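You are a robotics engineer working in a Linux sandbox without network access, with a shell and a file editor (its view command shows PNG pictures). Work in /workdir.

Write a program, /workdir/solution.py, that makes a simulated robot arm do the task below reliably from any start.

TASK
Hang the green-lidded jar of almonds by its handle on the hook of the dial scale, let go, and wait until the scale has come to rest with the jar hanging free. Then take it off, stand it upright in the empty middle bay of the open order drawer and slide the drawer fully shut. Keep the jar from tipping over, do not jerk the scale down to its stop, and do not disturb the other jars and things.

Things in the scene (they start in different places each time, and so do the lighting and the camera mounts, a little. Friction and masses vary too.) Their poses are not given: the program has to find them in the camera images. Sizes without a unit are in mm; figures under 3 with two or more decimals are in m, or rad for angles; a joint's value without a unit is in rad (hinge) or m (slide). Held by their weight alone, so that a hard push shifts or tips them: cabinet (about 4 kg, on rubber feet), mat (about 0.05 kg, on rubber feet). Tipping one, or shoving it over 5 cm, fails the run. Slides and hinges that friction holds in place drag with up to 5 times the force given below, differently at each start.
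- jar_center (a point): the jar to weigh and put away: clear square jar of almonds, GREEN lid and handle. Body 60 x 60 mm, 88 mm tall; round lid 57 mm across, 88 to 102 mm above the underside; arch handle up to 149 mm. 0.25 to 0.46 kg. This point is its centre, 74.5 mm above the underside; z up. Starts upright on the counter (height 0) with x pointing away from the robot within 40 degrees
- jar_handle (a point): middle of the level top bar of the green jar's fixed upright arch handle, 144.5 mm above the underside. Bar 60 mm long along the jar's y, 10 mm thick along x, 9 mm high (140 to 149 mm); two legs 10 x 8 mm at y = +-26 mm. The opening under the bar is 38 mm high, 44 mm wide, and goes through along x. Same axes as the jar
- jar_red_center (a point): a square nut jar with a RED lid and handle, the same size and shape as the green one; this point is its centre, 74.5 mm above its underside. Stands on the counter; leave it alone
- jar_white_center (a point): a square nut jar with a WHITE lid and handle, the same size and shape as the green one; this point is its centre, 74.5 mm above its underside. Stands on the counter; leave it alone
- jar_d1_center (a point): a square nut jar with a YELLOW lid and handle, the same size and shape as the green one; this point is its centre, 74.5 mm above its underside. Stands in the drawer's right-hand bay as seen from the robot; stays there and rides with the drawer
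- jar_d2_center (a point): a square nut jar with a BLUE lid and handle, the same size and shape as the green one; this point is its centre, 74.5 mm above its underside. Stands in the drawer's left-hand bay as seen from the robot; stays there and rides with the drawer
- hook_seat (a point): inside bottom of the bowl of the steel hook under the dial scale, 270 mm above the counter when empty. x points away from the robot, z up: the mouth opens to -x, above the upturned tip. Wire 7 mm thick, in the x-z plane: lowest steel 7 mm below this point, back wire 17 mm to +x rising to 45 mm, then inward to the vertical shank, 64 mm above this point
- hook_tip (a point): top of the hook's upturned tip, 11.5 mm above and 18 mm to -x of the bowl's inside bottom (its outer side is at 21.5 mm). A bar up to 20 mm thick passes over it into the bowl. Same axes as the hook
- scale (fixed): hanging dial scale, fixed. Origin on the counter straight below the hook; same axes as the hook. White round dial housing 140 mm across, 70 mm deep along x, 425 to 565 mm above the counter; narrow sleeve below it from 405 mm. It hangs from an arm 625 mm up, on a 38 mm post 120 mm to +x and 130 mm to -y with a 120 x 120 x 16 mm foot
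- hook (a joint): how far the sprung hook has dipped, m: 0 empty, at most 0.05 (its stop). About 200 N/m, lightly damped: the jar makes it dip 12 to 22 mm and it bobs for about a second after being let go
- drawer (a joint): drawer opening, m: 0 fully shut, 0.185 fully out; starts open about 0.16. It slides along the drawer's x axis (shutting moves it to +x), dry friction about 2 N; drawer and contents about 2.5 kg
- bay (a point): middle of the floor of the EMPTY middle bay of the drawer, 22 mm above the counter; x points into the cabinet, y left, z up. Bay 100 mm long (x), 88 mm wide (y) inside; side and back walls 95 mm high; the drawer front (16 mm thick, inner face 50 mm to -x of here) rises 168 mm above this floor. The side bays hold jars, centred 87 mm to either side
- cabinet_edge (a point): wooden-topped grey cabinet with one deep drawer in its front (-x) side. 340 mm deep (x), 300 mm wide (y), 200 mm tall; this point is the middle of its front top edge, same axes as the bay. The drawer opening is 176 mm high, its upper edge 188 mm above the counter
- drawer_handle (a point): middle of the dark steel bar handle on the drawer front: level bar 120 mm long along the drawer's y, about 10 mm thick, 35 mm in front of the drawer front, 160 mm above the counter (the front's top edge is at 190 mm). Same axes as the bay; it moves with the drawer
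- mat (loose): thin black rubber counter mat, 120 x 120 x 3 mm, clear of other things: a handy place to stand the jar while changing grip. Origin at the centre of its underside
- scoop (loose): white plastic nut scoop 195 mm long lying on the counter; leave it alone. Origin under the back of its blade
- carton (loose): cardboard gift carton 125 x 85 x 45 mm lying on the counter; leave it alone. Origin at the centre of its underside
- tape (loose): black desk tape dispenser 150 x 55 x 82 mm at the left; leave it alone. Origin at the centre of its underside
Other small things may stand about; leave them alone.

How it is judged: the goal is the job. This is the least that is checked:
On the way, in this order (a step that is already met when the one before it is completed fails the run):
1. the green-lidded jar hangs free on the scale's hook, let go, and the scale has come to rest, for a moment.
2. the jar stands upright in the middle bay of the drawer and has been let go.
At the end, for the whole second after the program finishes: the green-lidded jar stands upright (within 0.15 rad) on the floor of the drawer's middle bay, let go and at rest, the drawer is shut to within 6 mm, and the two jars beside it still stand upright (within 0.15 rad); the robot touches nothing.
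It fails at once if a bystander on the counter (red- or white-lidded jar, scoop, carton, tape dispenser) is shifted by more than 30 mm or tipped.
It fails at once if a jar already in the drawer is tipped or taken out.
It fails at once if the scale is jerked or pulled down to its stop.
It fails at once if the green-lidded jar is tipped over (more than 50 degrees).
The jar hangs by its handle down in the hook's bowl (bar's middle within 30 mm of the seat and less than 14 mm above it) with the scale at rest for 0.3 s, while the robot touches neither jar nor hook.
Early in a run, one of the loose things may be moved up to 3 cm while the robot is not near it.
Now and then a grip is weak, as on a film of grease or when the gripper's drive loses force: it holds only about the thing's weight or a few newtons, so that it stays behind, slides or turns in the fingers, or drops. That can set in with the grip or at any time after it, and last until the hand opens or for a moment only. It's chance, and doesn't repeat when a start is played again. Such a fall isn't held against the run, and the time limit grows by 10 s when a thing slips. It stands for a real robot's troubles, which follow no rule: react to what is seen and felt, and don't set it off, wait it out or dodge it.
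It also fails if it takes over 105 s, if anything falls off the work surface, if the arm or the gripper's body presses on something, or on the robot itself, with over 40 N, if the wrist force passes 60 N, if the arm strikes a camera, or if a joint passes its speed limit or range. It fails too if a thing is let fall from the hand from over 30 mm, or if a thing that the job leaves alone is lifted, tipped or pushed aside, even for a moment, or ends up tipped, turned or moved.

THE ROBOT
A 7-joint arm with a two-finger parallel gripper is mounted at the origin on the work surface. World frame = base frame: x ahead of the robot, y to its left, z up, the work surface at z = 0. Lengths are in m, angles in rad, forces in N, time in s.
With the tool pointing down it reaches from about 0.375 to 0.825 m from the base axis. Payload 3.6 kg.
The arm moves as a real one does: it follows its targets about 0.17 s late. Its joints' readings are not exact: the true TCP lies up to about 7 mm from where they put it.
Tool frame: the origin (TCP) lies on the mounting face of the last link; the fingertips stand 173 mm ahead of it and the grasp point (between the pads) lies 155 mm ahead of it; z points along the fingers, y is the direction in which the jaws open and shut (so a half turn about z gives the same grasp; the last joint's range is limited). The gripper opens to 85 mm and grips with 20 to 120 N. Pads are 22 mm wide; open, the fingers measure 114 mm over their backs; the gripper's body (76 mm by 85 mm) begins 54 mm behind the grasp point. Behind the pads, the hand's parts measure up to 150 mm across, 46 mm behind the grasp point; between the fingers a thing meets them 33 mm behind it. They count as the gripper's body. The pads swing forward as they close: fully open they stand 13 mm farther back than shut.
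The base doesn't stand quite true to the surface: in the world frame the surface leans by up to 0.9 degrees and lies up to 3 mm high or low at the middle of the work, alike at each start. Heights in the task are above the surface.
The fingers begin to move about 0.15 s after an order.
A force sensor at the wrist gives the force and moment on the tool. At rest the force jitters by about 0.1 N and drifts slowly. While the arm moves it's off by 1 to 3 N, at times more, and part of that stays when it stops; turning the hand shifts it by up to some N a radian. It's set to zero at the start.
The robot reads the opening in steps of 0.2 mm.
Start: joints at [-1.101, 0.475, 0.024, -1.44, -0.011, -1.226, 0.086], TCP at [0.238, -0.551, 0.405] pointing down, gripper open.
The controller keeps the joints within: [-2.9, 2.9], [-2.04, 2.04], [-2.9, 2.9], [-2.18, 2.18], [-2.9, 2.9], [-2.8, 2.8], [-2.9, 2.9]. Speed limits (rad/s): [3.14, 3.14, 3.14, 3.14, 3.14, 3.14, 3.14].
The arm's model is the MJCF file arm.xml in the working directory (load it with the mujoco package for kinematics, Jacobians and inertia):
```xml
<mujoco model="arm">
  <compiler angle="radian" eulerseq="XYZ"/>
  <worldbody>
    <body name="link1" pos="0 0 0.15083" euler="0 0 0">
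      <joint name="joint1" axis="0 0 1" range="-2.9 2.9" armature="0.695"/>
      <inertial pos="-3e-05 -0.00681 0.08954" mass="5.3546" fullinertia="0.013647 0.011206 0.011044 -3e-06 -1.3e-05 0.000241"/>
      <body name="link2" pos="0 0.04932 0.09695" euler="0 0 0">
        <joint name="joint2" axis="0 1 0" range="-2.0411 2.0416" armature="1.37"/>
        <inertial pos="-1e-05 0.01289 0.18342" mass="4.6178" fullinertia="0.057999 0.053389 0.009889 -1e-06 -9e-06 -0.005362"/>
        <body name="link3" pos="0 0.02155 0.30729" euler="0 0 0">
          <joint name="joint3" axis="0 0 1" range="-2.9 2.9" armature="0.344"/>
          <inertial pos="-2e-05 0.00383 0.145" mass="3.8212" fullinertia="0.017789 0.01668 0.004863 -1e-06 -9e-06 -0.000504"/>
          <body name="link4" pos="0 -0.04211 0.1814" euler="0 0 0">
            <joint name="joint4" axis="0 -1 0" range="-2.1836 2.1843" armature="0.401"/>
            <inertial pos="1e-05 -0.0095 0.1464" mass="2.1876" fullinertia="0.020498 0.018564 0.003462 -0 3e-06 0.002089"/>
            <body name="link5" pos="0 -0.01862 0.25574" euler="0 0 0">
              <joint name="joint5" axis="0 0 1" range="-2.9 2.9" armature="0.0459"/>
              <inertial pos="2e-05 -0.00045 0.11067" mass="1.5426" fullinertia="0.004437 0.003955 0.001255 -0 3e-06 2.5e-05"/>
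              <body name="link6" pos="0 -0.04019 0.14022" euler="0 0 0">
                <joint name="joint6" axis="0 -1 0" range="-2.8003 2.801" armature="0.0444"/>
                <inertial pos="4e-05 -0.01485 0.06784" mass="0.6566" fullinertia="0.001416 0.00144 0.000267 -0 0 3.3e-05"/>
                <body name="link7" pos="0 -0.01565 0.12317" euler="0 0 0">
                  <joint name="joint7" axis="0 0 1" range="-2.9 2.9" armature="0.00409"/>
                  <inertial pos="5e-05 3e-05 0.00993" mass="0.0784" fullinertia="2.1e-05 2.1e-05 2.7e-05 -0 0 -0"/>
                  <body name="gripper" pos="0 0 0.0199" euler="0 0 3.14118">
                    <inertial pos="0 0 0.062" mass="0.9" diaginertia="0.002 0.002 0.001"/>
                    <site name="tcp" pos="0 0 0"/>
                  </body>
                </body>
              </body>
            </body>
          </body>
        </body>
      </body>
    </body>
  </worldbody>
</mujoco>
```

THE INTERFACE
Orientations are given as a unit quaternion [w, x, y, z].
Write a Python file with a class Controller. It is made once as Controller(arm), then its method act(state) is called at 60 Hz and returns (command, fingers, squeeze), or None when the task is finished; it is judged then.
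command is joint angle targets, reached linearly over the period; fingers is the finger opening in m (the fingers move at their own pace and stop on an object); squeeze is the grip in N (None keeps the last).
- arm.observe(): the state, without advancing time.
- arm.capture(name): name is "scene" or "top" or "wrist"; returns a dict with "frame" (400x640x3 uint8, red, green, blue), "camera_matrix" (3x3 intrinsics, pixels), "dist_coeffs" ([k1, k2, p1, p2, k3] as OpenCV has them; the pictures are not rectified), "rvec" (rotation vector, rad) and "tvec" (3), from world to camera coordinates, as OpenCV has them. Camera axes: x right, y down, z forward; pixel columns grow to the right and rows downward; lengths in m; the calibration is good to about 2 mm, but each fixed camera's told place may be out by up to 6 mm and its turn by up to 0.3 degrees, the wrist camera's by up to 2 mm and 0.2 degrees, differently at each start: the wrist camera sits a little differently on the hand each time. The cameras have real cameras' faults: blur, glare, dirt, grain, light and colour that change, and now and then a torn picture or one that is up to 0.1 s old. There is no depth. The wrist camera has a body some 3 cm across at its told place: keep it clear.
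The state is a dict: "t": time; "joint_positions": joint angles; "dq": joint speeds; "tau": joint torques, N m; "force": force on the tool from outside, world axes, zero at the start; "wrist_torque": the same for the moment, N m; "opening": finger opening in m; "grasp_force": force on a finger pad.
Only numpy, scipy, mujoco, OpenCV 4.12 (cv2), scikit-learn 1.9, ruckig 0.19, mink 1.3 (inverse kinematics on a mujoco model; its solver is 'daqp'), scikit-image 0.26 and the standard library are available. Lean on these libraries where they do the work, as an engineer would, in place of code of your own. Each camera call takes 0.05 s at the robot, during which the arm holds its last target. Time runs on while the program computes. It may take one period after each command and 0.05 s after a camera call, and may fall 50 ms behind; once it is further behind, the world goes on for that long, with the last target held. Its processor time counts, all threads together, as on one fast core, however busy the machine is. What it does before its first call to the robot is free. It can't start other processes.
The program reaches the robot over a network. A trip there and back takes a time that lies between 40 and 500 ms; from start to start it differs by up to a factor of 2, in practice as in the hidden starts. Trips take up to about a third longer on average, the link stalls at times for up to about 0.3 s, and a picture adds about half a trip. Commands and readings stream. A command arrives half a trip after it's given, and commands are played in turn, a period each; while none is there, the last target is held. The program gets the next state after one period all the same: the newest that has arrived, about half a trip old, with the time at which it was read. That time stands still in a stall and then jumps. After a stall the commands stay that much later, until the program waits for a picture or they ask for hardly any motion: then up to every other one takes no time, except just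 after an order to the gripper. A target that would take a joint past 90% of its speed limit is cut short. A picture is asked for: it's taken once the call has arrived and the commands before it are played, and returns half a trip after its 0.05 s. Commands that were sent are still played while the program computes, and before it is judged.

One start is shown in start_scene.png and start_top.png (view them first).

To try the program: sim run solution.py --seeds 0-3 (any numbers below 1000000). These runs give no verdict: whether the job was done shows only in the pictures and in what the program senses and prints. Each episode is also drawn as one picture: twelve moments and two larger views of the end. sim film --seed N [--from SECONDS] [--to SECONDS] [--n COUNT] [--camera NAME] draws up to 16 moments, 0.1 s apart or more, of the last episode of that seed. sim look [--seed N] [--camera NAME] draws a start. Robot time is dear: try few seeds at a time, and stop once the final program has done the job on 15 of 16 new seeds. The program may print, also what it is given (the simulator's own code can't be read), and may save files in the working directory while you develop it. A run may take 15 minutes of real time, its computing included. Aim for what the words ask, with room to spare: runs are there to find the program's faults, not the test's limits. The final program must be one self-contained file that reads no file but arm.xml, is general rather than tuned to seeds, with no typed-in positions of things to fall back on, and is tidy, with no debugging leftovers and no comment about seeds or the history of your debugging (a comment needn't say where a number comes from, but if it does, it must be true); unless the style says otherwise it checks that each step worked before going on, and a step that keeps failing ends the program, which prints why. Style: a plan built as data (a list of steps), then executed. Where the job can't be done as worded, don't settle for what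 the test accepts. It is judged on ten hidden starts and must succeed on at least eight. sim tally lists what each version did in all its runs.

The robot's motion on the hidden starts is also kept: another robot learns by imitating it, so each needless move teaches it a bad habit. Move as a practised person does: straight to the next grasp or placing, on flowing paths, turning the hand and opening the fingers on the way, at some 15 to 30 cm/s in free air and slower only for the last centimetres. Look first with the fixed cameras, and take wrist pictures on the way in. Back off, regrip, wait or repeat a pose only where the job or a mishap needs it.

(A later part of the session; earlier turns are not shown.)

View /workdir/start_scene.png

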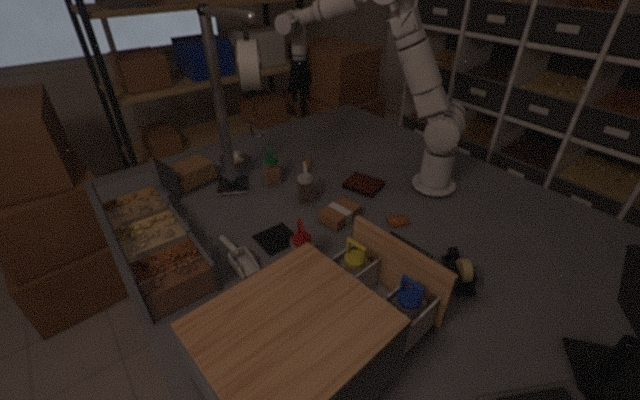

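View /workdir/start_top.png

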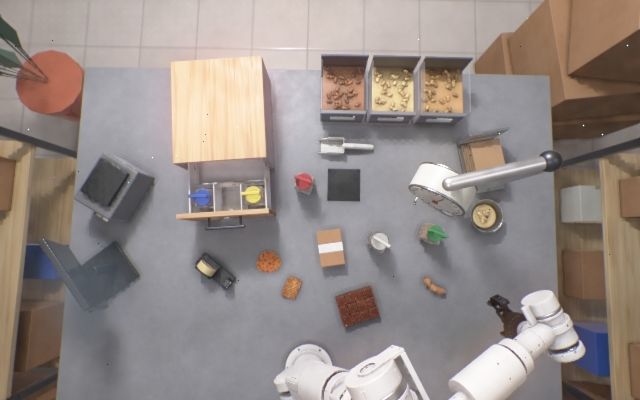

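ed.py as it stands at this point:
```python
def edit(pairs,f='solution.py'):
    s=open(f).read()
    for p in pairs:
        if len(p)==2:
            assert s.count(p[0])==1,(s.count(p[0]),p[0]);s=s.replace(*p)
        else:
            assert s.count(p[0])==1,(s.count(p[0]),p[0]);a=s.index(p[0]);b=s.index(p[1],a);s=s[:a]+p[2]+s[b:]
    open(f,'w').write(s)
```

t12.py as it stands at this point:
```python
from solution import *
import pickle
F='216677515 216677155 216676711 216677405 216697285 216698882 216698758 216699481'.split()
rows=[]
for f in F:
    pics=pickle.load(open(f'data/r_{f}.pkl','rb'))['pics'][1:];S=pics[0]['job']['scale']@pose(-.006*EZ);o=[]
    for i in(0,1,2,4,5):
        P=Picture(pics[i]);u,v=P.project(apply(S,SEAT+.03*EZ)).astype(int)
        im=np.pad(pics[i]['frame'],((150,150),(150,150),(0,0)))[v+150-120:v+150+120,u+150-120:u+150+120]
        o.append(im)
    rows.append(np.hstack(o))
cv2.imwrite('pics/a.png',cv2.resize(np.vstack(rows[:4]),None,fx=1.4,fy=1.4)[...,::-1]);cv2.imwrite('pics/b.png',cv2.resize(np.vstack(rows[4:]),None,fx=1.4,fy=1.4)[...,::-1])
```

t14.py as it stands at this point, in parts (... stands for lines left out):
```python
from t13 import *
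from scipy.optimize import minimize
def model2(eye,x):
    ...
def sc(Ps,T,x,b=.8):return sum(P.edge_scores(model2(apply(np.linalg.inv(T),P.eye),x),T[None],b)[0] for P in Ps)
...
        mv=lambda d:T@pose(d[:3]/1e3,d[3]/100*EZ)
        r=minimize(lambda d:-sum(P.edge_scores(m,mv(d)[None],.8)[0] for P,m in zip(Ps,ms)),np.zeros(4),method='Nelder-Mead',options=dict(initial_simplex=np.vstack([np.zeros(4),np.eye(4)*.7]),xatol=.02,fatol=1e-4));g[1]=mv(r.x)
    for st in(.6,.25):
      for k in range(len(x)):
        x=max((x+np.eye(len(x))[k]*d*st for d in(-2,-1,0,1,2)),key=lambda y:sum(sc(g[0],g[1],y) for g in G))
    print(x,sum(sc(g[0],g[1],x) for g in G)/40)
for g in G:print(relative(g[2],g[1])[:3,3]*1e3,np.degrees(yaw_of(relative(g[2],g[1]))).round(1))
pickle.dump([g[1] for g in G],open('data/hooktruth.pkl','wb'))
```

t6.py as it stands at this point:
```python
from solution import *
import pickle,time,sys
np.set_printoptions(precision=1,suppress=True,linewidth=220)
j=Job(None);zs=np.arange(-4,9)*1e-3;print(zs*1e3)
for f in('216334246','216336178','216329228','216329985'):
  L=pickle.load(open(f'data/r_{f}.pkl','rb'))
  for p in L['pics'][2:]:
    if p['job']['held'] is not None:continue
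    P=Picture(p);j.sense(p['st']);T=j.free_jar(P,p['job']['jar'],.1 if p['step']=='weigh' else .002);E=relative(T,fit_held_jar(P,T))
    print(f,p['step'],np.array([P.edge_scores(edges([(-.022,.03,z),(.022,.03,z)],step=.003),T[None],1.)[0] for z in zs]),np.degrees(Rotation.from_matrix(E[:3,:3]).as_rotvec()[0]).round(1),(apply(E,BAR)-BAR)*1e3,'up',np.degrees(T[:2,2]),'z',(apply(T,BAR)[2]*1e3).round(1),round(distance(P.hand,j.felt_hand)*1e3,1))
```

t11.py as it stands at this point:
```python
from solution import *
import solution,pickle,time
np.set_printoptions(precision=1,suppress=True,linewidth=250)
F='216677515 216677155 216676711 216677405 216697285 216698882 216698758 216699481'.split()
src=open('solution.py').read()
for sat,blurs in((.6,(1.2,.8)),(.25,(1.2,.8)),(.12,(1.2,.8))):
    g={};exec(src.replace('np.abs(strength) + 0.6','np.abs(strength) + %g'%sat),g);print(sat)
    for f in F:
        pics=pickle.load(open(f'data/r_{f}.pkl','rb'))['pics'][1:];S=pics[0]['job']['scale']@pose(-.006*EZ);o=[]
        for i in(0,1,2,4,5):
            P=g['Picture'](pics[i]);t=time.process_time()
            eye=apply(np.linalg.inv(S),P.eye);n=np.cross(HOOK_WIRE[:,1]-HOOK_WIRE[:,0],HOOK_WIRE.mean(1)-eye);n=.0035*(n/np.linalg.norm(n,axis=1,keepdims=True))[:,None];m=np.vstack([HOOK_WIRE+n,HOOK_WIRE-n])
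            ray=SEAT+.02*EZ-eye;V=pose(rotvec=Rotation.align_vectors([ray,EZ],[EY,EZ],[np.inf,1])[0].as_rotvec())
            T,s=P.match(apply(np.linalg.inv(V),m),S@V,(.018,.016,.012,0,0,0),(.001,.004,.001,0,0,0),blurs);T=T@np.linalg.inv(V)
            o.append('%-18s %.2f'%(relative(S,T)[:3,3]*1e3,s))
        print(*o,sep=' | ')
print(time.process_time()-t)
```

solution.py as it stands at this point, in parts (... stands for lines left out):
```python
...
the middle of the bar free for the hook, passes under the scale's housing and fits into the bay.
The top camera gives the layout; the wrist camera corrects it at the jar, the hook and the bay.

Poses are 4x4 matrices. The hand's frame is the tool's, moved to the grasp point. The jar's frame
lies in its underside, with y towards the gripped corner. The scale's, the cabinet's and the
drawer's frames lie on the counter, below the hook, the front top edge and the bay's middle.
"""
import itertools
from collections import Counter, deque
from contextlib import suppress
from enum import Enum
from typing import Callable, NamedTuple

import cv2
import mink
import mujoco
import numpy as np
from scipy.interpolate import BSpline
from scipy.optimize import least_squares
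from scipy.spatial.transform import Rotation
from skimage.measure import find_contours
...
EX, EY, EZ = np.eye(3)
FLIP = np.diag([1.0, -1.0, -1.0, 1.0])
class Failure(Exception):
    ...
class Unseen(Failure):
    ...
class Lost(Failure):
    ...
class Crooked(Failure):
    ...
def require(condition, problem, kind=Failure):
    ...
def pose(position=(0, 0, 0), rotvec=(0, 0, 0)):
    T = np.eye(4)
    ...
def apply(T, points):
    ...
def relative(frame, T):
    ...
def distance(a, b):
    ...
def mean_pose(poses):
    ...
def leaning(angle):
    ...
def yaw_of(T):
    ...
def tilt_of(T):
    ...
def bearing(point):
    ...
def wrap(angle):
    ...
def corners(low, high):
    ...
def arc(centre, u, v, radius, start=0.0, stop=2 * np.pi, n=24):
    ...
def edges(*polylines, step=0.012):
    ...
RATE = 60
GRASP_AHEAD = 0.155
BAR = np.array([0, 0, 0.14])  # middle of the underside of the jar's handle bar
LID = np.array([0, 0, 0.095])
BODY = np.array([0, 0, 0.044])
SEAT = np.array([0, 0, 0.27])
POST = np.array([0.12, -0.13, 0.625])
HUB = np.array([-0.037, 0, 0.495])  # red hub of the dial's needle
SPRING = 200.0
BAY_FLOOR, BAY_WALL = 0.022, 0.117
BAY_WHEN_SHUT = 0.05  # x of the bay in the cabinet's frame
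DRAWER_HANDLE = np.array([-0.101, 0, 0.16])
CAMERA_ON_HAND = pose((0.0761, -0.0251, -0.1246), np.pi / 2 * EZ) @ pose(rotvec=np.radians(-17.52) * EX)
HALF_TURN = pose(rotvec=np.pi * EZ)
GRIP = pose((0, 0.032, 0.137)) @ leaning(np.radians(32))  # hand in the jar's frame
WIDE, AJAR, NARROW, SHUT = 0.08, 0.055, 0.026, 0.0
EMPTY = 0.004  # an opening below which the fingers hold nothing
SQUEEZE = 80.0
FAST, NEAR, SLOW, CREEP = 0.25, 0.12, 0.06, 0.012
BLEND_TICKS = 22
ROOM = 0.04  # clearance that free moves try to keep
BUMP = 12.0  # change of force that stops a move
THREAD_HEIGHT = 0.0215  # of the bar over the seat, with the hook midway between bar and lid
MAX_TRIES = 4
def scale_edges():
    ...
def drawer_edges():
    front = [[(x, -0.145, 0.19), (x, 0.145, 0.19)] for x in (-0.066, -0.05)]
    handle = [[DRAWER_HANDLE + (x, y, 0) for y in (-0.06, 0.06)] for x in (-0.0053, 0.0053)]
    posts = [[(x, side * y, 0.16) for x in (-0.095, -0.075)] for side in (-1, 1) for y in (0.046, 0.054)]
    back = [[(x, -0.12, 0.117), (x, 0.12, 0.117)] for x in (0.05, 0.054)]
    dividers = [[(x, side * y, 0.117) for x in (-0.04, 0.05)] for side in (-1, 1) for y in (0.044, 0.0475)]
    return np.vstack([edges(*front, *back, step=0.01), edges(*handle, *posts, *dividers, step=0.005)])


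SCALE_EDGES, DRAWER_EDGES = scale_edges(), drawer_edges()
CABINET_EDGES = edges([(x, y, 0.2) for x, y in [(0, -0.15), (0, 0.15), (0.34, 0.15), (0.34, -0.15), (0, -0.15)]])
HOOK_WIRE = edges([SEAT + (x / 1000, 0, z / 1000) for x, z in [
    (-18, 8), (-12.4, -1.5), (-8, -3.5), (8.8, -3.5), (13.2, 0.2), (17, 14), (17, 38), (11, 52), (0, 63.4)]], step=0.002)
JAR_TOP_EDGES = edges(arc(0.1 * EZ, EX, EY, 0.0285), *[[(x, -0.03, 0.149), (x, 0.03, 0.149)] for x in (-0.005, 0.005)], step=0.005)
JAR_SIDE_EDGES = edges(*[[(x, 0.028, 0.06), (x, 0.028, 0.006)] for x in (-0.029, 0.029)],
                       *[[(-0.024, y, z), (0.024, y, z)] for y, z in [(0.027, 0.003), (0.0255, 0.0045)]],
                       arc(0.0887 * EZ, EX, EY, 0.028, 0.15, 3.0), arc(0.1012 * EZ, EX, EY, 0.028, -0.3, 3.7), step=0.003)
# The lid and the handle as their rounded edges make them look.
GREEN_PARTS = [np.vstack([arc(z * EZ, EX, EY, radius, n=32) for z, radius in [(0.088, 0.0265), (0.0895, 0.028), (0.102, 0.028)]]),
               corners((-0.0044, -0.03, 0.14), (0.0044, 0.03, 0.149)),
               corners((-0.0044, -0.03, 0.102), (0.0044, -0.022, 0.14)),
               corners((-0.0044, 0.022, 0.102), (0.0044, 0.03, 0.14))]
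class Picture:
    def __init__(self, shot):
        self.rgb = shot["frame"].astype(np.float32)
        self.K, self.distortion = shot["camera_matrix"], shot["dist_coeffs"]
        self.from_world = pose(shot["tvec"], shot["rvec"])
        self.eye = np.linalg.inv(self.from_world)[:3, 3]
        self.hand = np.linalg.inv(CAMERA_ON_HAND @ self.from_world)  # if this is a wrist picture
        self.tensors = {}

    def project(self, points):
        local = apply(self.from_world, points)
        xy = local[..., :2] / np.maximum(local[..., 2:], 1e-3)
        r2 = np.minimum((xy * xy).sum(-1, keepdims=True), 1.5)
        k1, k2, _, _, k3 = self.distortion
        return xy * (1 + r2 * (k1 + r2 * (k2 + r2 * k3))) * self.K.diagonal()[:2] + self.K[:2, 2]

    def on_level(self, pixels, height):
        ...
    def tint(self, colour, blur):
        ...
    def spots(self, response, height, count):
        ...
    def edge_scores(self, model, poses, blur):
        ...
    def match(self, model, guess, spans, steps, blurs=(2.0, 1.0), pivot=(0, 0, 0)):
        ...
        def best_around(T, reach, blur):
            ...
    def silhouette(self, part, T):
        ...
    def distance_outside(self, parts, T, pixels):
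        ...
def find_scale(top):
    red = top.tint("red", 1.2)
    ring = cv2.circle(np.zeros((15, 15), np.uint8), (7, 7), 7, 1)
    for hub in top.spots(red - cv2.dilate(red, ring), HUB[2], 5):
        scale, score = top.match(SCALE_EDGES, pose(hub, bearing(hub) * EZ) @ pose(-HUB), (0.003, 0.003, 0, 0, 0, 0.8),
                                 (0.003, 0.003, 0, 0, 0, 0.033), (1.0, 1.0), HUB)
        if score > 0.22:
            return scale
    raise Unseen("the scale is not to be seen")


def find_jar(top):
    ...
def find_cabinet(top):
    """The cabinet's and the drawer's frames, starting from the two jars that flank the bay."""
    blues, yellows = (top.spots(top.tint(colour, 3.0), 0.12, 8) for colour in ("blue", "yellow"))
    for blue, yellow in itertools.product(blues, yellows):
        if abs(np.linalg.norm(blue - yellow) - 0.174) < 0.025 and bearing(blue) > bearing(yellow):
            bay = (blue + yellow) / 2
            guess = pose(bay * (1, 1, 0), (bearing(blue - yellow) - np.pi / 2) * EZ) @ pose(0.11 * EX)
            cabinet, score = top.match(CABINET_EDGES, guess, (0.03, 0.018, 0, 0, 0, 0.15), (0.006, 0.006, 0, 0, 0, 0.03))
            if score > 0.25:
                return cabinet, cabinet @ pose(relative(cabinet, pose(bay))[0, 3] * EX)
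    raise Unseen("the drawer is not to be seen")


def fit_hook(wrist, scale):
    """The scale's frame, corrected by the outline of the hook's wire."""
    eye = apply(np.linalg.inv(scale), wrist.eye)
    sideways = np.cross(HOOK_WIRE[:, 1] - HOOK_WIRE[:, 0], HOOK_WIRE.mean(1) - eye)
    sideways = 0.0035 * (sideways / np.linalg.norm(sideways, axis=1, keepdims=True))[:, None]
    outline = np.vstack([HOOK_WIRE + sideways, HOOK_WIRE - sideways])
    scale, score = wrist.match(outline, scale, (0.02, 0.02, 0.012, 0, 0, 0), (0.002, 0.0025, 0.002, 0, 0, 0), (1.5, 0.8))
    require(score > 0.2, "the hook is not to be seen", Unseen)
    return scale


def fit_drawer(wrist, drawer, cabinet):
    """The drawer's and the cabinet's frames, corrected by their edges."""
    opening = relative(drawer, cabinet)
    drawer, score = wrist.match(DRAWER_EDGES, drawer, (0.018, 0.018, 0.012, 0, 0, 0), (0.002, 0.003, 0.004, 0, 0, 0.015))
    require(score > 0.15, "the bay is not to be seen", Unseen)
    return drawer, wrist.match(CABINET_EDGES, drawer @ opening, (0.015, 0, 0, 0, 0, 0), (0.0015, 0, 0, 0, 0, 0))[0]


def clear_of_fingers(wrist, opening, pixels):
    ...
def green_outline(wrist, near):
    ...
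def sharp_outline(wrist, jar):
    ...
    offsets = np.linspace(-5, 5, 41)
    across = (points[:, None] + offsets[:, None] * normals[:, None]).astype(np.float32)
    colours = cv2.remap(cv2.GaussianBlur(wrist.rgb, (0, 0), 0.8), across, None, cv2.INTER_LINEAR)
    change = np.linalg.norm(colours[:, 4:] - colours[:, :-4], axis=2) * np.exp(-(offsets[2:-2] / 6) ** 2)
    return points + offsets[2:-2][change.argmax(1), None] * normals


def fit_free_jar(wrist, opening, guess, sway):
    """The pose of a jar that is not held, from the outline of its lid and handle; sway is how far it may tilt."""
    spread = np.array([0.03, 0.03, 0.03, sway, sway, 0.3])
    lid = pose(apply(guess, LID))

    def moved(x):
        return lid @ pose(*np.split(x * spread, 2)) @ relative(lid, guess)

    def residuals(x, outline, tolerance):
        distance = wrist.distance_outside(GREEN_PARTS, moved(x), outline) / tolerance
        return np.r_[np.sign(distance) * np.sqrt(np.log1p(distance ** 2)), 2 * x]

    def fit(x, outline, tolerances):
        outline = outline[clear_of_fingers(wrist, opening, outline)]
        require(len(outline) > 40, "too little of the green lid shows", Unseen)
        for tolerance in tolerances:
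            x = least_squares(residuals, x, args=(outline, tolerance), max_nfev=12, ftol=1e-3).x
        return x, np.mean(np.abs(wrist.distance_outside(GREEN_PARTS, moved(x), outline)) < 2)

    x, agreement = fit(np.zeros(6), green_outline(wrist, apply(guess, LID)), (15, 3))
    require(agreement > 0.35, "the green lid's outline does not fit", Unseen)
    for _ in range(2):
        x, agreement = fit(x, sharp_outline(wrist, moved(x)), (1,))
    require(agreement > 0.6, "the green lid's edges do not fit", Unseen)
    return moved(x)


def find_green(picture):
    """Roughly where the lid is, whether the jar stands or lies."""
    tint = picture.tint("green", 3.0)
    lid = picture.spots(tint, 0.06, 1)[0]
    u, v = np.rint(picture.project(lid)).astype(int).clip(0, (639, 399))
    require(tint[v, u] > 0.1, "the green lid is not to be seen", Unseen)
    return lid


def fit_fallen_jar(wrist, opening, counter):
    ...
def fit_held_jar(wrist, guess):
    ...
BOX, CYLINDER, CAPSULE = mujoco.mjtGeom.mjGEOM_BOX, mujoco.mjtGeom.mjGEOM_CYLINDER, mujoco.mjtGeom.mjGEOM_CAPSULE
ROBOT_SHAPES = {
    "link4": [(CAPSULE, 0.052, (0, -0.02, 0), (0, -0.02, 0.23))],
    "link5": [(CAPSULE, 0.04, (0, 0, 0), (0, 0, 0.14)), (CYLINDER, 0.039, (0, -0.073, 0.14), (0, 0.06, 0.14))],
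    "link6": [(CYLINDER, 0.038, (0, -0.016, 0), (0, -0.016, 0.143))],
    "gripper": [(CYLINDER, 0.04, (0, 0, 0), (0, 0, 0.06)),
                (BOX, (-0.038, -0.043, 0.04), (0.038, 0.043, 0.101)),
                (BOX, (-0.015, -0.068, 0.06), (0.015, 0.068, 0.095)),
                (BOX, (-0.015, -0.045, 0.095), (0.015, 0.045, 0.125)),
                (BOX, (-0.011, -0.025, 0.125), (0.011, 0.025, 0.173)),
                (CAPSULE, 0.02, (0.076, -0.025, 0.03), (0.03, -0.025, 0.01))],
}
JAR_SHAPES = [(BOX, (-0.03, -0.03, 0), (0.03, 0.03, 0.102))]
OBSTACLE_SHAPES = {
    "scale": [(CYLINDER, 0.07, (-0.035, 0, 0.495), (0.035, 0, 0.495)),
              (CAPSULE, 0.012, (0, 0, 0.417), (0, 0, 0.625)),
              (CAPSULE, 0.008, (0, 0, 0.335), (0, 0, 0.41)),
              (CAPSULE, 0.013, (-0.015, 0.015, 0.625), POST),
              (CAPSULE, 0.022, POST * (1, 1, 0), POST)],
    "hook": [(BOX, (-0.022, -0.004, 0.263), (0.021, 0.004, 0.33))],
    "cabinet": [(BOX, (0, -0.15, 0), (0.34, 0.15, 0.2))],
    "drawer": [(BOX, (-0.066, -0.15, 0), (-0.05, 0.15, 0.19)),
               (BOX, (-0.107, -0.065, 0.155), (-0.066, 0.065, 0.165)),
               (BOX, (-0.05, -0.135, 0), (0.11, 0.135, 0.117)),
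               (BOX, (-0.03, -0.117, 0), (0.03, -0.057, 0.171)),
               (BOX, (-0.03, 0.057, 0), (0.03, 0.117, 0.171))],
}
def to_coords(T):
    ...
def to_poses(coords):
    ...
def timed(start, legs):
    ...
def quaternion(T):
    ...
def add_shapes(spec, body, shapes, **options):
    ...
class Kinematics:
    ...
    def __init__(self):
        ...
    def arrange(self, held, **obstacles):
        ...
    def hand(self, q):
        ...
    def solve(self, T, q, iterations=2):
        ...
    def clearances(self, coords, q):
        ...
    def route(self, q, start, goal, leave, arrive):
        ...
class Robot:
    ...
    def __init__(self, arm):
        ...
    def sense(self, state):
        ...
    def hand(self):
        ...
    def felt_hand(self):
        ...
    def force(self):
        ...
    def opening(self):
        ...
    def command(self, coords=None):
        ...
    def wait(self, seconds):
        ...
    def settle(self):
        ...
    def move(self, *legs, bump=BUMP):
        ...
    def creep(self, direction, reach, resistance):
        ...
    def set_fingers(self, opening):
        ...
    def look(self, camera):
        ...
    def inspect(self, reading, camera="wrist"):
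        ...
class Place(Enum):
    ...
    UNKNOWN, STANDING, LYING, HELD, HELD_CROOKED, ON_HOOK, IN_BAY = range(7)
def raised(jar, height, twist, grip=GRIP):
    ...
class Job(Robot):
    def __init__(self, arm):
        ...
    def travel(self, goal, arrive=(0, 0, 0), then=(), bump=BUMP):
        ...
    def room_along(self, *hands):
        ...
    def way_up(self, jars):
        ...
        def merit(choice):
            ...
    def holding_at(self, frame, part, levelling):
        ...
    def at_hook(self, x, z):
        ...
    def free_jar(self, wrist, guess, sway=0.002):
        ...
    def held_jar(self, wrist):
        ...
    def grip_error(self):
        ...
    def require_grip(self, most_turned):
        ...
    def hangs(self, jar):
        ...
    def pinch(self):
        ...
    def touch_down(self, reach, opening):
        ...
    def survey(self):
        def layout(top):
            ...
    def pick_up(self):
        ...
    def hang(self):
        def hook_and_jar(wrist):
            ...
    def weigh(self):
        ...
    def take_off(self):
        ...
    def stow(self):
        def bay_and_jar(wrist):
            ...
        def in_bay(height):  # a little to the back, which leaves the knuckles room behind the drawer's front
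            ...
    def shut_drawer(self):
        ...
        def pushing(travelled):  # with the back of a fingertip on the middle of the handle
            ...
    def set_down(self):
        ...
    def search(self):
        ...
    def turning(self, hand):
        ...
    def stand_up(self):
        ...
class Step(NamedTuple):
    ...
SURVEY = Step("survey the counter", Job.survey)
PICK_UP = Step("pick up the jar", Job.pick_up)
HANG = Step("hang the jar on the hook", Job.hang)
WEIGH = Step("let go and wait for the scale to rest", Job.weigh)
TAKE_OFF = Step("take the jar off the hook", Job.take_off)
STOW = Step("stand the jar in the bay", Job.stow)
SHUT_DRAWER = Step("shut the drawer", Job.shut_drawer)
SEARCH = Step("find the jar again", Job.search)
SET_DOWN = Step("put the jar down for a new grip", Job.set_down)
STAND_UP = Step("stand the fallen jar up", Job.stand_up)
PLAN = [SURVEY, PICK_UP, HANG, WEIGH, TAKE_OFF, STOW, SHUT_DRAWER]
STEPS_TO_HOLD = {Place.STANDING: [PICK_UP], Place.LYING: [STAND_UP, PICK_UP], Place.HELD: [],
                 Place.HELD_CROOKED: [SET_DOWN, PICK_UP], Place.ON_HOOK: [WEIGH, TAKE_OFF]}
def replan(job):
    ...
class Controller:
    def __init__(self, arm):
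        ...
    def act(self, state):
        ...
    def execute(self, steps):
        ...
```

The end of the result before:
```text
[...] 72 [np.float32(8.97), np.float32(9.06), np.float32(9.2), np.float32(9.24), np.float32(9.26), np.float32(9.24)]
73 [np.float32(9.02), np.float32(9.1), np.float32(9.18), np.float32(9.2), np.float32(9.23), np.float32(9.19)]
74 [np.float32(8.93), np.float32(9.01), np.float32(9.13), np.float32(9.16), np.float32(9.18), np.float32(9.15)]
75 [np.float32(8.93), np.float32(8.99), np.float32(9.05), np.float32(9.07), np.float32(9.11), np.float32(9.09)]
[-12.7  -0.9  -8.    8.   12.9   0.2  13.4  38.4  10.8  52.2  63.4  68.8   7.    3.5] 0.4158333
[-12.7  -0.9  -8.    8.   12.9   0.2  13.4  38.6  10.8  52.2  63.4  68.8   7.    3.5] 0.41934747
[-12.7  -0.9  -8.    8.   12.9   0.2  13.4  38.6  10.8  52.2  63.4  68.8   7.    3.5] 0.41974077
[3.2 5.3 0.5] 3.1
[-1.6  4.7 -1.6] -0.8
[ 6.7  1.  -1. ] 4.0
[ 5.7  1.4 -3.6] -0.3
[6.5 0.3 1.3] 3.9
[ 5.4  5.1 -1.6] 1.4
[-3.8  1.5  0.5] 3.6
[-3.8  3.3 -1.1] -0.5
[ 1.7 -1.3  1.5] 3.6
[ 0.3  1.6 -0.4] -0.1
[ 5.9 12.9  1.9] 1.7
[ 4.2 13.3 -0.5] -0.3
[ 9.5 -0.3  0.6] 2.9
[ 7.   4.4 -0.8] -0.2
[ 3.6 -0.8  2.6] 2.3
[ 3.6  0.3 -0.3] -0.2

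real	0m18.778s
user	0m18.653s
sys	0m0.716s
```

```bash
cd /workdir && python - <<'E'
from ed import edit
edit([('HOOK_WIRE = edges(','JAR_TOP_EDGES =','''HOOK_WIRE = edges([SEAT + (x / 1000, 0, z / 1000) for x, z in [
    (-18, 8), (-12.7, -0.9), (-8, -3.5), (8, -3.5), (12.9, 0.2), (17, 13.4), (17, 38.6), (10.8, 52.2), (0, 63.4)]], step=0.002)
HOOK_COLLAR = edges([SEAT + 0.0688 * EZ, SEAT + 0.085 * EZ], step=0.002)
'''),
('def fit_hook(','def fit_drawer(','''def hook_outline(eye):
    """The outline of the hook's wire, its tip and the collar above it, as seen from a point in the scale's frame."""
    def sideways(rod):
        normals = np.cross(rod[:, 1] - rod[:, 0], rod.mean(1) - eye)
        return (normals / np.linalg.norm(normals, axis=1, keepdims=True))[:, None]

    rods = [rod + side * radius * sideways(rod) for rod, radius in [(HOOK_WIRE, 0.0035), (HOOK_COLLAR, 0.007)] for side in (-1, 1)]
    tip, across = HOOK_WIRE[0, 0], sideways(HOOK_WIRE)[0, 0]
    tip_end = arc(tip, across, np.cross(across, tip - eye) / np.linalg.norm(tip - eye), 0.0035, 0, np.pi, n=8)
    collar_end = arc(HOOK_COLLAR[0, 0], EX, EY, 0.007, bearing(eye) - 1.4, bearing(eye) + 1.4, n=8)
    return np.vstack([*rods, edges(tip_end, collar_end)])


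def fit_hook(wrist, scale):
    """The scale's frame, corrected by the hook's outline. The search is coarse only along the line of sight."""
    eye = apply(np.linalg.inv(scale), wrist.eye)
    sight = pose(rotvec=Rotation.align_vectors([SEAT + 0.02 * EZ - eye, EZ], [EY, EZ], [np.inf, 1])[0].as_rotvec())
    found, score = wrist.without_glints().match(apply(sight.T, hook_outline(eye)), scale @ sight, (0.018, 0.016, 0.012, 0, 0, 0),
                                                (0.001, 0.004, 0.001, 0, 0, 0), (1.2, 0.8))
    require(score > 0.16, "the hook is not to be seen", Unseen)
    return found @ sight.T


'''),
('    def project(self, points):','''    def without_glints(self):
        matt = copy.copy(self)
        matt.rgb = cv2.morphologyEx(self.rgb, cv2.MORPH_OPEN, cv2.getStructuringElement(cv2.MORPH_ELLIPSE, (7, 7)))
        matt.tensors = {}
        return matt

    def project(self, points):'''),
('import itertools\n','import copy\nimport itertools\n')])
E
cat > t15.py <<'E'
from solution import *
import solution,pickle,time,sys,glob
np.set_printoptions(precision=1,suppress=True,linewidth=250)
F='216677515 216677155 216676711 216677405 216697285 216698882 216698758 216699481'.split()
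TR=pickle.load(open('data/hooktruth.pkl','rb'))
print(hook_outline(np.array([-.1,.1,.4]))[-16:-8,0]*1e3)
L={}
_m=Picture.match
def match(self,*a,**k):
    r=_m(self,*a,**k);L['s']=r[1];return r
Picture.match=match
for k in (7,5,0):
    Picture.without_glints=lambda s:(lambda m:(setattr(m,'rgb',cv2.morphologyEx(s.rgb, cv2.MORPH_OPEN, cv2.getStructuringElement(cv2.MORPH_ELLIPSE, (k, k))) if k else s.rgb),setattr(m,'tensors',{}),m)[-1])(copy.copy(s))
    print(k)
    for j,f in enumerate(F):
        pics=pickle.load(open(f'data/r_{f}.pkl','rb'))['pics'][1:];S=pics[0]['job']['scale']@pose(-.006*EZ);o=[]
        for i in(0,1,2,4,5):
            t=time.process_time();T=fit_hook(Picture(pics[i]),S)
            o.append('%-18s %.2f'%(relative(TR[2*j+(i>2)],T)[:3,3]*1e3,L['s']))
        print(*o,sep=' | ')
print(time.process_time()-t)
E
python t15.py
```

```text
[[-21.   -0.3 276.2]
 [-21.1  -1.4 277. ]
 [-20.7  -2.2 278. ]
 [-19.9  -2.8 279. ]
 [-18.8  -2.9 279.8]
 [-17.6  -2.6 280.4]
 [-16.5  -1.8 280.5]
 [-15.5  -0.8 280.3]]
7
[ 0.7  1.6 -0.5]   0.39 | [ 0.3  1.2 -0.5]   0.43 | [ 0.6  0.8 -0.4]   0.22 | [ 0.6 -0.8 -0.4]   0.44 | [ 1.  -1.2 -0.8]   0.44
[ 0.3  1.3 -0.2]   0.47 | [ 0.2  1.3 -0.3]   0.37 | [ 0.5  1.1 -0.6]   0.31 | [ 0.1 -0.3 -0. ]   0.39 | [ 0.3 -0.6 -0.3]   0.37
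[ 0.2  0.8 -0.3]   0.44 | [ 0.7  1.6 -0.7]   0.42 | [ 0.1  0.4 -0.1]   0.35 | [ 0.4 -0.1 -0.3]   0.26 | [ 0.   0.3 -0.3]   0.33
[-0.3  0.1  0.1]   0.40 | [ 0.   0.4 -0.4]   0.45 | [-1.1 -0.7  0.5]   0.34 | [-0.7  0.6  0.3]   0.25 | [ 3.5 -4.5 -3.4]   0.21
[ 0.8  1.6 -0.8]   0.38 | [ 0.6  1.4 -0.6]   0.34 | [ 1.9  3.  -1.7]   0.36 | [ 0.2 -0.2 -0.1]   0.27 | [ 4.9 -7.2 -4.8]   0.28
[-0.1  0.5 -0.1]   0.44 | [ 0.4  0.8 -0.2]   0.43 | [0.  0.5 0. ]      0.31 | [ 2.3 -2.5 -2.2]   0.25 | [ 4.9 -6.3 -4.8]   0.23
[-0.3 -0.2  0.1]   0.44 | [ 0.   0.5 -0.3]   0.46 | [ 0.7  1.5 -0.8]   0.36 | [ 0.4 -0.2 -0.1]   0.30 | [ 1.  -1.3 -0.9]   0.40
[ 0.3  1.1 -0.4]   0.43 | [ 0.6  1.2 -0.7]   0.45 | [-0.5 -0.5  0.6]   0.44 | [-0.2  0.2  0.3]   0.30 | [ 0.4 -0.6 -0.3]   0.29
5
[-0.2  0.5 -0. ]   0.43 | [ 0.3  1.1 -0.6]   0.46 | [ 0.5  0.8 -0.5]   0.26 | [-0.1 -0.2  0. ]   0.45 | [ 1.  -1.2 -0.8]   0.44
[ 0.3  1.2 -0.3]   0.49 | [ 0.2  1.3 -0.3]   0.41 | [ 0.6  1.1 -0.5]   0.33 | [-0.1  0.   0.2]   0.41 | [ 0.  -0.2 -0.1]   0.39
[ 0.2  0.8 -0.3]   0.46 | [ 0.7  1.6 -0.7]   0.44 | [ 0.   0.4 -0.2]   0.36 | [-0.5  0.9  0.4]   0.29 | [ 0.1  0.2 -0.2]   0.33
[-0.1  0.5 -0. ]   0.42 | [-0.2  0.  -0. ]   0.47 | [-1.1 -0.7  0.5]   0.35 | [-0.1  0.  -0.1]   0.26 | [ 0.8 -1.  -0.8]   0.24
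[ 0.5  1.2 -0.5]   0.42 | [ 0.9  1.8 -0.7]   0.35 | [-0.   0.5 -0.1]   0.38 | [ 0.2 -0.2 -0.1]   0.29 | [ 4.  -5.8 -3.7]   0.28
[-0.1  0.5 -0.1]   0.45 | [ 0.  -0.2  0. ]   0.45 | [-0.5 -0.4  0.1]   0.33 | [-0.5  0.6  0.8]   0.26 | [ 0.5 -0.5 -0.2]   0.25
[-0.1  0.2 -0.1]   0.46 | [-0.2  0.1  0.1]   0.49 | [ 0.7  1.5 -0.8]   0.41 | [-0.5  0.7  0.6]   0.31 | [ 1.  -1.3 -0.9]   0.40
[ 0.1  0.7 -0.2]   0.45 | [ 0.5  1.2 -0.8]   0.45 | [-0.5 -0.5  0.6]   0.45 | [-0.2  0.2  0.3]   0.32 | [ 1.  -1.3 -0.8]   0.30
0
[-0.5  0.1  0.1]   0.48 | [ 0.1  0.7 -0.4]   0.50 | [ 1.2  1.6 -0.7]   0.31 | [-0.  -0.2  0.1]   0.47 | [ 0.4 -0.5 -0.4]   0.45
[ 0.1  0.8 -0.1]   0.50 | [-0.1  0.9 -0.1]   0.45 | [ 0.8  1.3 -1. ]   0.40 | [-0.1  0.   0.2]   0.44 | [ 0.4 -0.5 -0.3]   0.41
[-0.   0.4 -0.1]   0.47 | [ 0.4  1.3 -0.5]   0.46 | [ 0.3  0.8 -0.3]   0.36 | [-0.7  1.2  0.7]   0.33 | [ 0.1  0.2 -0.2]   0.38
[-0.1  0.5 -0. ]   0.46 | [-0.2  0.  -0. ]   0.50 | [-0.8 -0.4  0.3]   0.37 | [ 0.7 -0.7 -0.3]   0.28 | [ 3.4 -4.4 -3.5]   0.25
[ 0.7  1.7 -0.7]   0.45 | [ 0.7  1.4 -0.4]   0.38 | [ 1.6  3.1 -1.9]   0.42 | [ 0.2 -0.2 -0.1]   0.36 | [ 2.5 -3.6 -2.3]   0.31
[ 0.2  0.9 -0.2]   0.46 | [ 0.  -0.2  0. ]   0.47 | [ 0.1  0.3 -0.3]   0.37 | [ 0.8 -1.  -0.7]   0.30 | [ 0.4 -0.5 -0.3]   0.30
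[-0.   0.2 -0. ]   0.48 | [-0.2  0.1  0.1]   0.53 | [ 0.7  1.5 -0.8]   0.47 | [-0.2  0.4  0.4]   0.32 | [ 0.4 -0.6 -0.5]   0.42
[ 0.1  0.7 -0.2]   0.47 | [ 0.3  0.8 -0.5]   0.48 | [0.1 0.2 0.1]      0.46 | [-0.3  0.3  0.2]   0.36 | [ 1.  -1.3 -0.8]   0.33
0.2162208870000022
```

```bash
cd /workdir && python - <<'E'
from ed import edit
edit([('    def without_glints(self):','    def project(self',''),('import copy\n',''),
('''    found, score = wrist.without_glints().match(apply(sight.T, hook_outline(eye)), scale @ sight, (0.018, 0.016, 0.012, 0, 0, 0),
                                                (0.001''','''    found, score = wrist.match(apply(sight.T, hook_outline(eye)), scale @ sight, (0.018, 0.016, 0.012, 0, 0, 0),
                               (0.001'''),('score > 0.16','score > 0.2')])
E
cat > t16.py <<'E'
from solution import *
import pickle
pics=pickle.load(open('data/r_216677515.pkl','rb'))['pics'][1:]
P=Picture(pics[4]);out=[]
for side,V in((0,[(-.1,0,.045,0),(-.09,0,.06,0),(-.09,.02,.055,0),(-.1,.0,.055,-.15),(-.1,.015,.05,-.1)]),(np.pi,[(-.1,0,.045,0),(-.09,0,.06,0),(-.09,-.02,.055,0),(-.1,0,.055,-.18),(-.1,-.015,.05,-.1)])):
    im=(255*(pics[4]['frame']/255)**.6).astype(np.uint8)
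    for v,c in zip(V,[(255,0,0),(0,255,0),(0,0,255),(255,255,0),(255,0,255)]):
        H=pose(SEAT+v[:3],(side+v[3])*EZ)@pose(-BAR)@GRIP
        for q in P.project(apply(P.hand@np.linalg.inv(H),np.vstack([HOOK_WIRE,HOOK_COLLAR]).mean(1))):cv2.circle(im,tuple(q.astype(int)),2,c,-1)
    out.append(im)
cv2.imwrite('pics/a.png',np.hstack(out)[...,::-1])
E
python t16.py
```

View /workdir/pics/a.png

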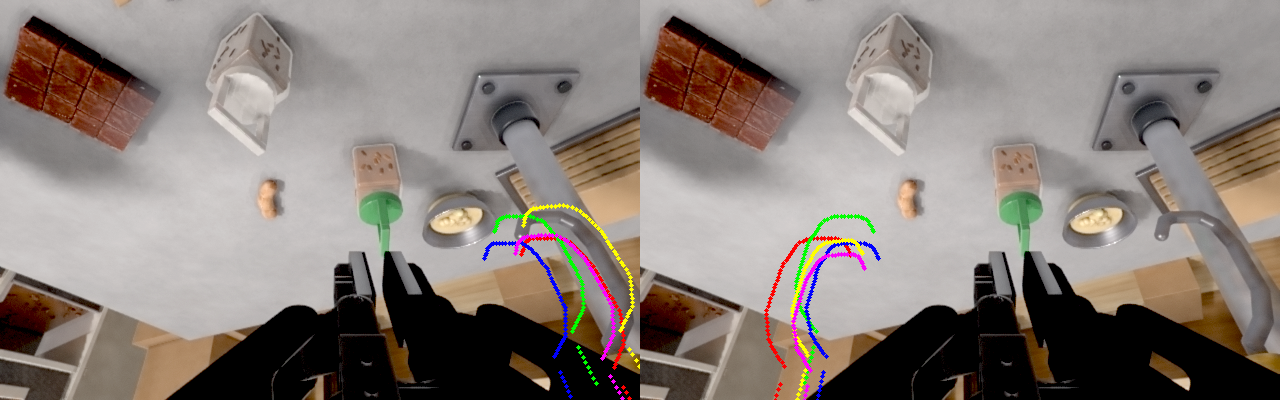

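```bash
cd /workdir && cat > t17.py <<'E'
from solution import *
import solution,pickle,time,glob
np.set_printoptions(precision=1,suppress=True,linewidth=250)
rng=np.random.default_rng(0)
ims=[];bad=n=0;tt=0
for f in sorted(glob.glob('data/r_*.pkl')):
    pics=pickle.load(open(f,'rb'))['pics']
    for i,p in enumerate(pics):
        if p.get('step')!='pick_up' or 'job' not in p:continue
        P=Picture(p);G=p['job']['jar'];op=p['st']['opening']
        try:t=time.process_time();T=fit_free_jar(P,op,G,.002);t=time.process_time()-t
        except Unseen as e:print(f,i,e);T=None;ims.append(p['frame']);continue
        o=[]
        for k in range(6):
            a=rng.uniform(0,7);d=pose(.03*np.array([np.cos(a),np.sin(a),0]),rng.uniform(-.4,.4)*EZ);n+=1
            try:E=relative(T,fit_free_jar(P,op,T@d,.002));e=np.linalg.norm(apply(E,GRIP[:3,3])-GRIP[:3,3])*1e3;o.append('%.1f'%e);bad+=e>2.5
            except Unseen:o.append('X');bad+=1
        print(f,i,relative(G,T)[:3,3]*1e3,'%.1f'%np.degrees(yaw_of(relative(G,T))),'t %.2f'%t,*o)
print(bad,n)
if ims:cv2.imwrite('pics/a.png',np.hstack(ims[:3])[...,::-1])
E
python t17.py
```

View /workdir/pics/a.png

```text
data/r_215555651.pkl 1 [ 1.8 14.9 -7.5] 0.8 t 0.05 0.0 0.2 6.5 0.1 6.7 0.1
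data/r_215555651.pkl 2 [-1.1  7.7  6.4] -0.8 t 0.06 0.0 0.1 0.0 0.0 7.3 0.1
data/r_215831215.pkl 1 [-13.6   3.9  -9.7] -5.3 t 0.06 0.1 0.1 0.1 0.1 0.1 0.1
data/r_215831215.pkl 2 [-26.    5.1   5. ] -2.8 t 0.05 1.0 0.1 0.4 0.9 1.0 0.9
data/r_215831215.pkl 3 [-0.5  9.3  5.5] -1.2 t 0.06 0.0 0.1 0.1 0.0 7.9 14.9
data/r_215835872.pkl 1 [-2.6 15.2 -3. ] 2.0 t 0.05 0.1 5.5 5.6 5.7 0.1 0.0
data/r_215835872.pkl 2 [0.3 9.5 8.4] -0.7 t 0.06 X 0.0 0.0 0.0 0.0 0.0
data/r_215835872.pkl 3 [-1.2 14.4  9.2] -2.5 t 0.07 0.1 9.0 0.1 9.1 0.0 0.1
data/r_215835872.pkl 4 [-2.4 16.7 11.5] -0.6 t 0.06 0.2 0.2 0.2 0.1 0.2 18.7
data/r_215865781.pkl 1 [ 1.7 15.5 -6.9] 0.8 t 0.05 0.1 0.1 0.2 0.1 0.0 0.0
data/r_215865781.pkl 2 [-0.7  4.5  4.2] -0.2 t 0.05 6.8 0.0 0.1 0.0 0.0 6.8
data/r_216329228.pkl 1 [ 1.7 15.5 -6.9] 0.8 t 0.05 0.1 0.1 0.1 0.1 0.1 0.1
data/r_216329228.pkl 2 [-0.6  3.5  3.8] -0.4 t 0.05 0.0 0.1 7.0 0.1 0.0 7.0
data/r_216329985.pkl 1 [-20.8 -10.3 -10. ] -3.5 t 0.08 0.0 0.2 0.1 1.9 0.3 2.0
data/r_216329985.pkl 2 [-0.2  6.1  4.5] 0.3 t 0.06 0.0 0.1 0.0 0.0 14.4 0.0
data/r_216334246.pkl 1 [-2.8 15.1 -3.1] 2.1 t 0.05 0.2 0.1 0.1 0.1 0.1 0.2
data/r_216334246.pkl 2 [0.2 4.6 3.3] -0.7 t 0.05 0.0 0.1 0.0 0.0 0.0 0.0
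data/r_216336178.pkl 1 [-13.5   3.9  -9.8] -5.5 t 0.06 0.1 0.3 0.1 0.2 0.2 0.1
data/r_216336178.pkl 2 [-26.1   3.5   4. ] -2.6 t 0.05 0.0 1.5 0.1 0.1 1.1 13.4
data/r_216336178.pkl 3 [-0.2  5.4  2.6] 0.2 t 0.05 0.1 0.0 6.7 0.1 0.1 15.0
data/r_216495998.pkl 1 [ -9.5   0.7 -12.2] 11.2 t 0.07 0.7 0.3 0.3 17.6 8.5 0.2
data/r_216495998.pkl 2 the green lid's outline does not fit
data/r_216495998.pkl 3 the green lid's outline does not fit
data/r_216523389.pkl 1 [16.   2.9 -4.1] -1.4 t 0.06 13.7 0.2 0.2 0.1 0.1 0.1
data/r_216523389.pkl 2 [0.  0.8 0.4] 0.3 t 0.05 0.0 0.0 6.4 6.4 6.4 0.0
data/r_216523881.pkl 1 [ 0.1 -4.3 -5.4] 1.1 t 0.05 0.0 0.1 0.1 1.3 0.1 0.0
data/r_216523881.pkl 2 [27.2 -6.9 -0.2] 0.4 t 0.08 X X 0.2 0.0 0.0 14.4
data/r_216523881.pkl 3 [-0.1  0.6  0.4] 0.4 t 0.06 0.1 0.1 0.0 6.8 0.0 X
data/r_216538929.pkl 1 [13.6 12.  -7.9] -2.6 t 0.05 0.2 0.2 0.2 0.1 0.0 0.1
data/r_216538929.pkl 2 [-0.4 -0.   0.7] -0.6 t 0.04 0.0 0.1 7.3 0.0 0.0 0.0
data/r_216543374.pkl 1 [-3.6 -3.3 -8.9] -3.2 t 0.05 11.7 0.1 0.2 0.1 0.2 0.0
data/r_216543374.pkl 2 [-21.8  -6.7   1. ] -0.9 t 0.05 0.5 0.1 0.4 0.2 0.3 0.2
data/r_216543374.pkl 3 [-0.3 -0.4 -0.5] 0.1 t 0.05 6.6 0.1 6.6 0.0 X 0.1
data/r_216543374.pkl 6 [-2.5  8.2 25.4] 1.6 t 0.05 6.1 0.1 0.0 0.0 0.1 5.9
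data/r_216543374.pkl 7 [0.1 0.7 0.4] -0.4 t 0.05 7.3 0.0 7.3 7.3 7.3 0.0
data/r_216552628.pkl 1 [-10.1  -9.7  -3.7] 0.6 t 0.05 0.1 0.0 0.0 20.0 0.0 0.1
data/r_216552628.pkl 2 [-0.2  1.3  0.6] 0.6 t 0.05 0.0 0.1 6.1 0.0 0.1 0.1
data/r_216582309.pkl 1 [-5.6 25.2 -8. ] 0.9 t 0.05 0.1 0.0 0.1 0.1 0.0 0.1
data/r_216582309.pkl 2 [ 0.  -0.4  0.4] 0.4 t 0.04 0.0 0.0 0.1 0.1 0.1 0.1
44 222
```

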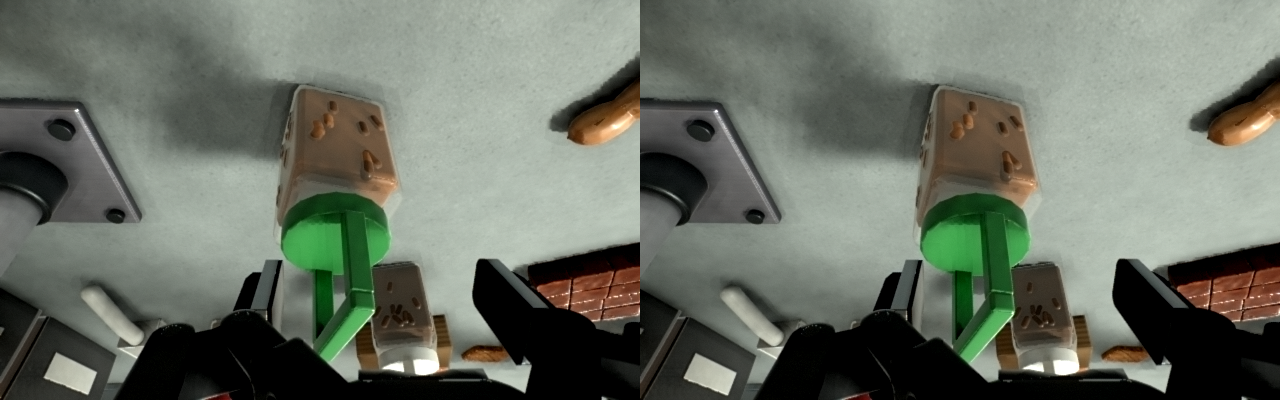

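```bash
cd /workdir && python - <<'E'
from ed import edit
edit([('def fit_free_jar(','def find_green(','''def fit_free_jar(wrist, opening, guess, sway, yaws=(0, -0.35, 0.35)):
    """The pose of a jar that is not held, from the outline of its lid and handle, and the share of that which fits.

    Sway is how far the jar may tilt. Seen from its end, the handle looks much the same turned either way,
    so the fit starts from several yaws."""
    spread = np.array([0.03, 0.03, 0.03, sway, sway, 1.0])
    lid = pose(apply(guess, LID))

    def moved(x):
        return lid @ pose(*np.split(x * spread, 2)) @ relative(lid, guess)

    def residuals(x, outline, tolerance):
        distance = wrist.distance_outside(GREEN_PARTS, moved(x), outline) / tolerance
        return np.r_[np.sign(distance) * np.sqrt(np.log1p(distance ** 2)), 2 * x]

    def fit(x, outline, tolerances):
        outline = outline[clear_of_fingers(wrist, opening, outline)]
        require(len(outline) > 40, "too little of the green lid shows", Unseen)
        for tolerance in tolerances:
            result = least_squares(residuals, x, args=(outline, tolerance), max_nfev=12, ftol=1e-3)
            x = result.x
        return result.cost, x, np.mean(np.abs(wrist.distance_outside(GREEN_PARTS, moved(x), outline)) < 2)

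    rough = green_outline(wrist, apply(guess, LID))
    centred = fit(np.zeros(6), rough, (30,))[1] * (1, 1, 1, 0, 0, 0)
    _, x, agreement = min((fit(centred + (0, 0, 0, 0, 0, yaw), rough, (6, 2)) for yaw in yaws), key=lambda found: found[0])
    require(agreement > 0.35, "the green lid's outline does not fit", Unseen)
    for _ in range(2):
        _, x, agreement = fit(x, sharp_outline(wrist, moved(x)), (1,))
    require(agreement > 0.6, "the green lid's edges do not fit", Unseen)
    return moved(x)


''')])
E
python t17.py
```

```text
data/r_215555651.pkl 1 [ 1.8 14.9 -7.5] 0.8 t 0.13 0.0 0.2 0.1 0.0 0.1 0.0
data/r_215555651.pkl 2 [-1.1  7.7  6.4] -0.8 t 0.11 0.0 0.0 0.0 0.0 0.0 0.0
data/r_215831215.pkl 1 [-13.6   4.   -9.6] -5.2 t 0.14 0.1 0.0 0.1 0.2 0.1 0.1
data/r_215831215.pkl 2 [-26.    5.6   5.4] -1.7 t 0.11 1.0 0.1 0.1 0.2 0.7 0.0
data/r_215831215.pkl 3 [-0.5  9.3  5.5] -1.1 t 0.12 0.1 0.1 0.1 0.1 0.1 0.1
data/r_215835872.pkl 1 [-2.7 15.2 -3. ] 2.0 t 0.12 0.1 0.2 0.2 0.1 0.1 0.1
data/r_215835872.pkl 2 [0.3 9.5 8.4] -0.7 t 0.14 0.0 0.0 0.1 0.0 0.0 0.0
data/r_215835872.pkl 3 [-1.2 14.4  9.2] -2.5 t 0.15 0.1 0.1 0.1 0.1 0.1 0.1
data/r_215835872.pkl 4 [-2.4 16.7 11.5] -0.6 t 0.14 0.2 0.1 0.1 0.1 0.3 0.2
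data/r_215865781.pkl 1 [ 1.7 15.4 -7. ] 0.8 t 0.13 0.1 0.1 0.0 0.0 0.1 0.0
data/r_215865781.pkl 2 [-0.7  4.4  4.2] -0.2 t 0.12 0.1 0.1 0.0 0.0 0.0 0.0
data/r_216329228.pkl 1 [ 1.7 15.4 -7. ] 0.8 t 0.13 0.1 0.1 0.0 0.1 0.0 0.0
data/r_216329228.pkl 2 [-0.6  3.5  3.7] -0.4 t 0.11 0.0 0.0 0.1 0.0 0.0 0.0
data/r_216329985.pkl 1 [-20.8 -10.4 -10. ] -3.4 t 0.14 0.1 0.1 0.0 0.0 0.1 0.1
data/r_216329985.pkl 2 [-0.2  5.9  4.4] 0.3 t 0.13 0.2 0.2 0.2 0.1 0.1 0.2
data/r_216334246.pkl 1 [-2.8 15.2 -3. ] 2.0 t 0.10 0.2 0.2 0.2 0.1 0.2 0.1
data/r_216334246.pkl 2 [0.2 4.6 3.3] -0.7 t 0.12 0.1 0.0 0.1 0.0 0.1 0.1
data/r_216336178.pkl 1 [-13.5   4.1  -9.5] -5.6 t 0.15 0.4 0.4 0.4 0.1 0.3 0.3
data/r_216336178.pkl 2 [-25.8   4.3   4.5] -1.0 t 0.13 1.2 0.2 0.0 0.3 0.0 0.1
data/r_216336178.pkl 3 [-0.2  5.5  2.7] 0.2 t 0.12 0.0 0.0 0.0 0.1 0.0 0.0
data/r_216495998.pkl 1 [ -9.2   1.2 -11.6] -3.2 t 0.13 0.2 0.1 0.2 0.2 0.1 0.1
data/r_216495998.pkl 2 [-17.5   7.    0.5] -15.3 t 0.12 0.0 0.0 0.0 0.1 0.1 0.1
data/r_216495998.pkl 3 [-17.6   6.9   0.4] -15.6 t 0.12 0.0 0.0 0.0 0.1 0.1 0.1
data/r_216523389.pkl 1 [16.   2.9 -4.1] -1.6 t 0.13 0.1 0.0 0.1 0.1 0.1 0.1
data/r_216523389.pkl 2 [0.  0.9 0.4] 0.3 t 0.12 0.1 0.0 0.1 0.0 0.0 0.1
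data/r_216523881.pkl 1 [ 0.1 -4.3 -5.4] 1.2 t 0.14 0.0 0.1 0.2 0.1 0.1 0.0
data/r_216523881.pkl 2 [27.2 -6.9 -0.2] 0.4 t 0.14 0.2 0.0 0.1 0.0 0.1 0.1
data/r_216523881.pkl 3 [-0.1  0.5  0.4] 0.3 t 0.14 0.0 0.0 0.1 0.1 0.1 0.0
data/r_216538929.pkl 1 [13.6 12.  -7.9] -2.6 t 0.13 0.2 0.1 0.1 0.3 0.2 0.1
data/r_216538929.pkl 2 [-0.3 -0.1  0.6] -0.6 t 0.11 0.1 0.1 0.1 0.1 0.1 0.1
data/r_216543374.pkl 1 [-3.6 -3.3 -8.9] -3.2 t 0.12 0.2 0.2 0.1 0.4 0.1 0.2
data/r_216543374.pkl 2 [-21.8  -6.6   1. ] -0.8 t 0.12 0.0 0.1 0.0 0.0 0.0 0.1
data/r_216543374.pkl 3 [-0.3 -0.4 -0.5] 0.1 t 0.11 0.0 0.0 0.1 0.1 0.0 0.1
data/r_216543374.pkl 6 [-2.6  8.5 25.8] 1.7 t 0.12 0.1 0.1 0.3 0.1 0.1 0.3
data/r_216543374.pkl 7 [0.1 0.7 0.4] -0.4 t 0.12 0.1 0.1 0.1 0.1 0.1 0.1
data/r_216552628.pkl 1 [-10.1  -9.7  -3.6] 0.6 t 0.12 0.1 0.1 0.1 0.2 0.1 0.0
data/r_216552628.pkl 2 [-0.2  1.2  0.6] 0.5 t 0.11 0.1 0.0 0.1 0.1 0.1 0.1
data/r_216582309.pkl 1 [-5.6 25.2 -7.9] 0.9 t 0.11 0.0 0.1 0.1 0.0 0.0 0.0
data/r_216582309.pkl 2 [ 0.  -0.4  0.4] 0.4 t 0.11 0.0 0.1 0.2 0.0 0.1 0.1
0 234
```

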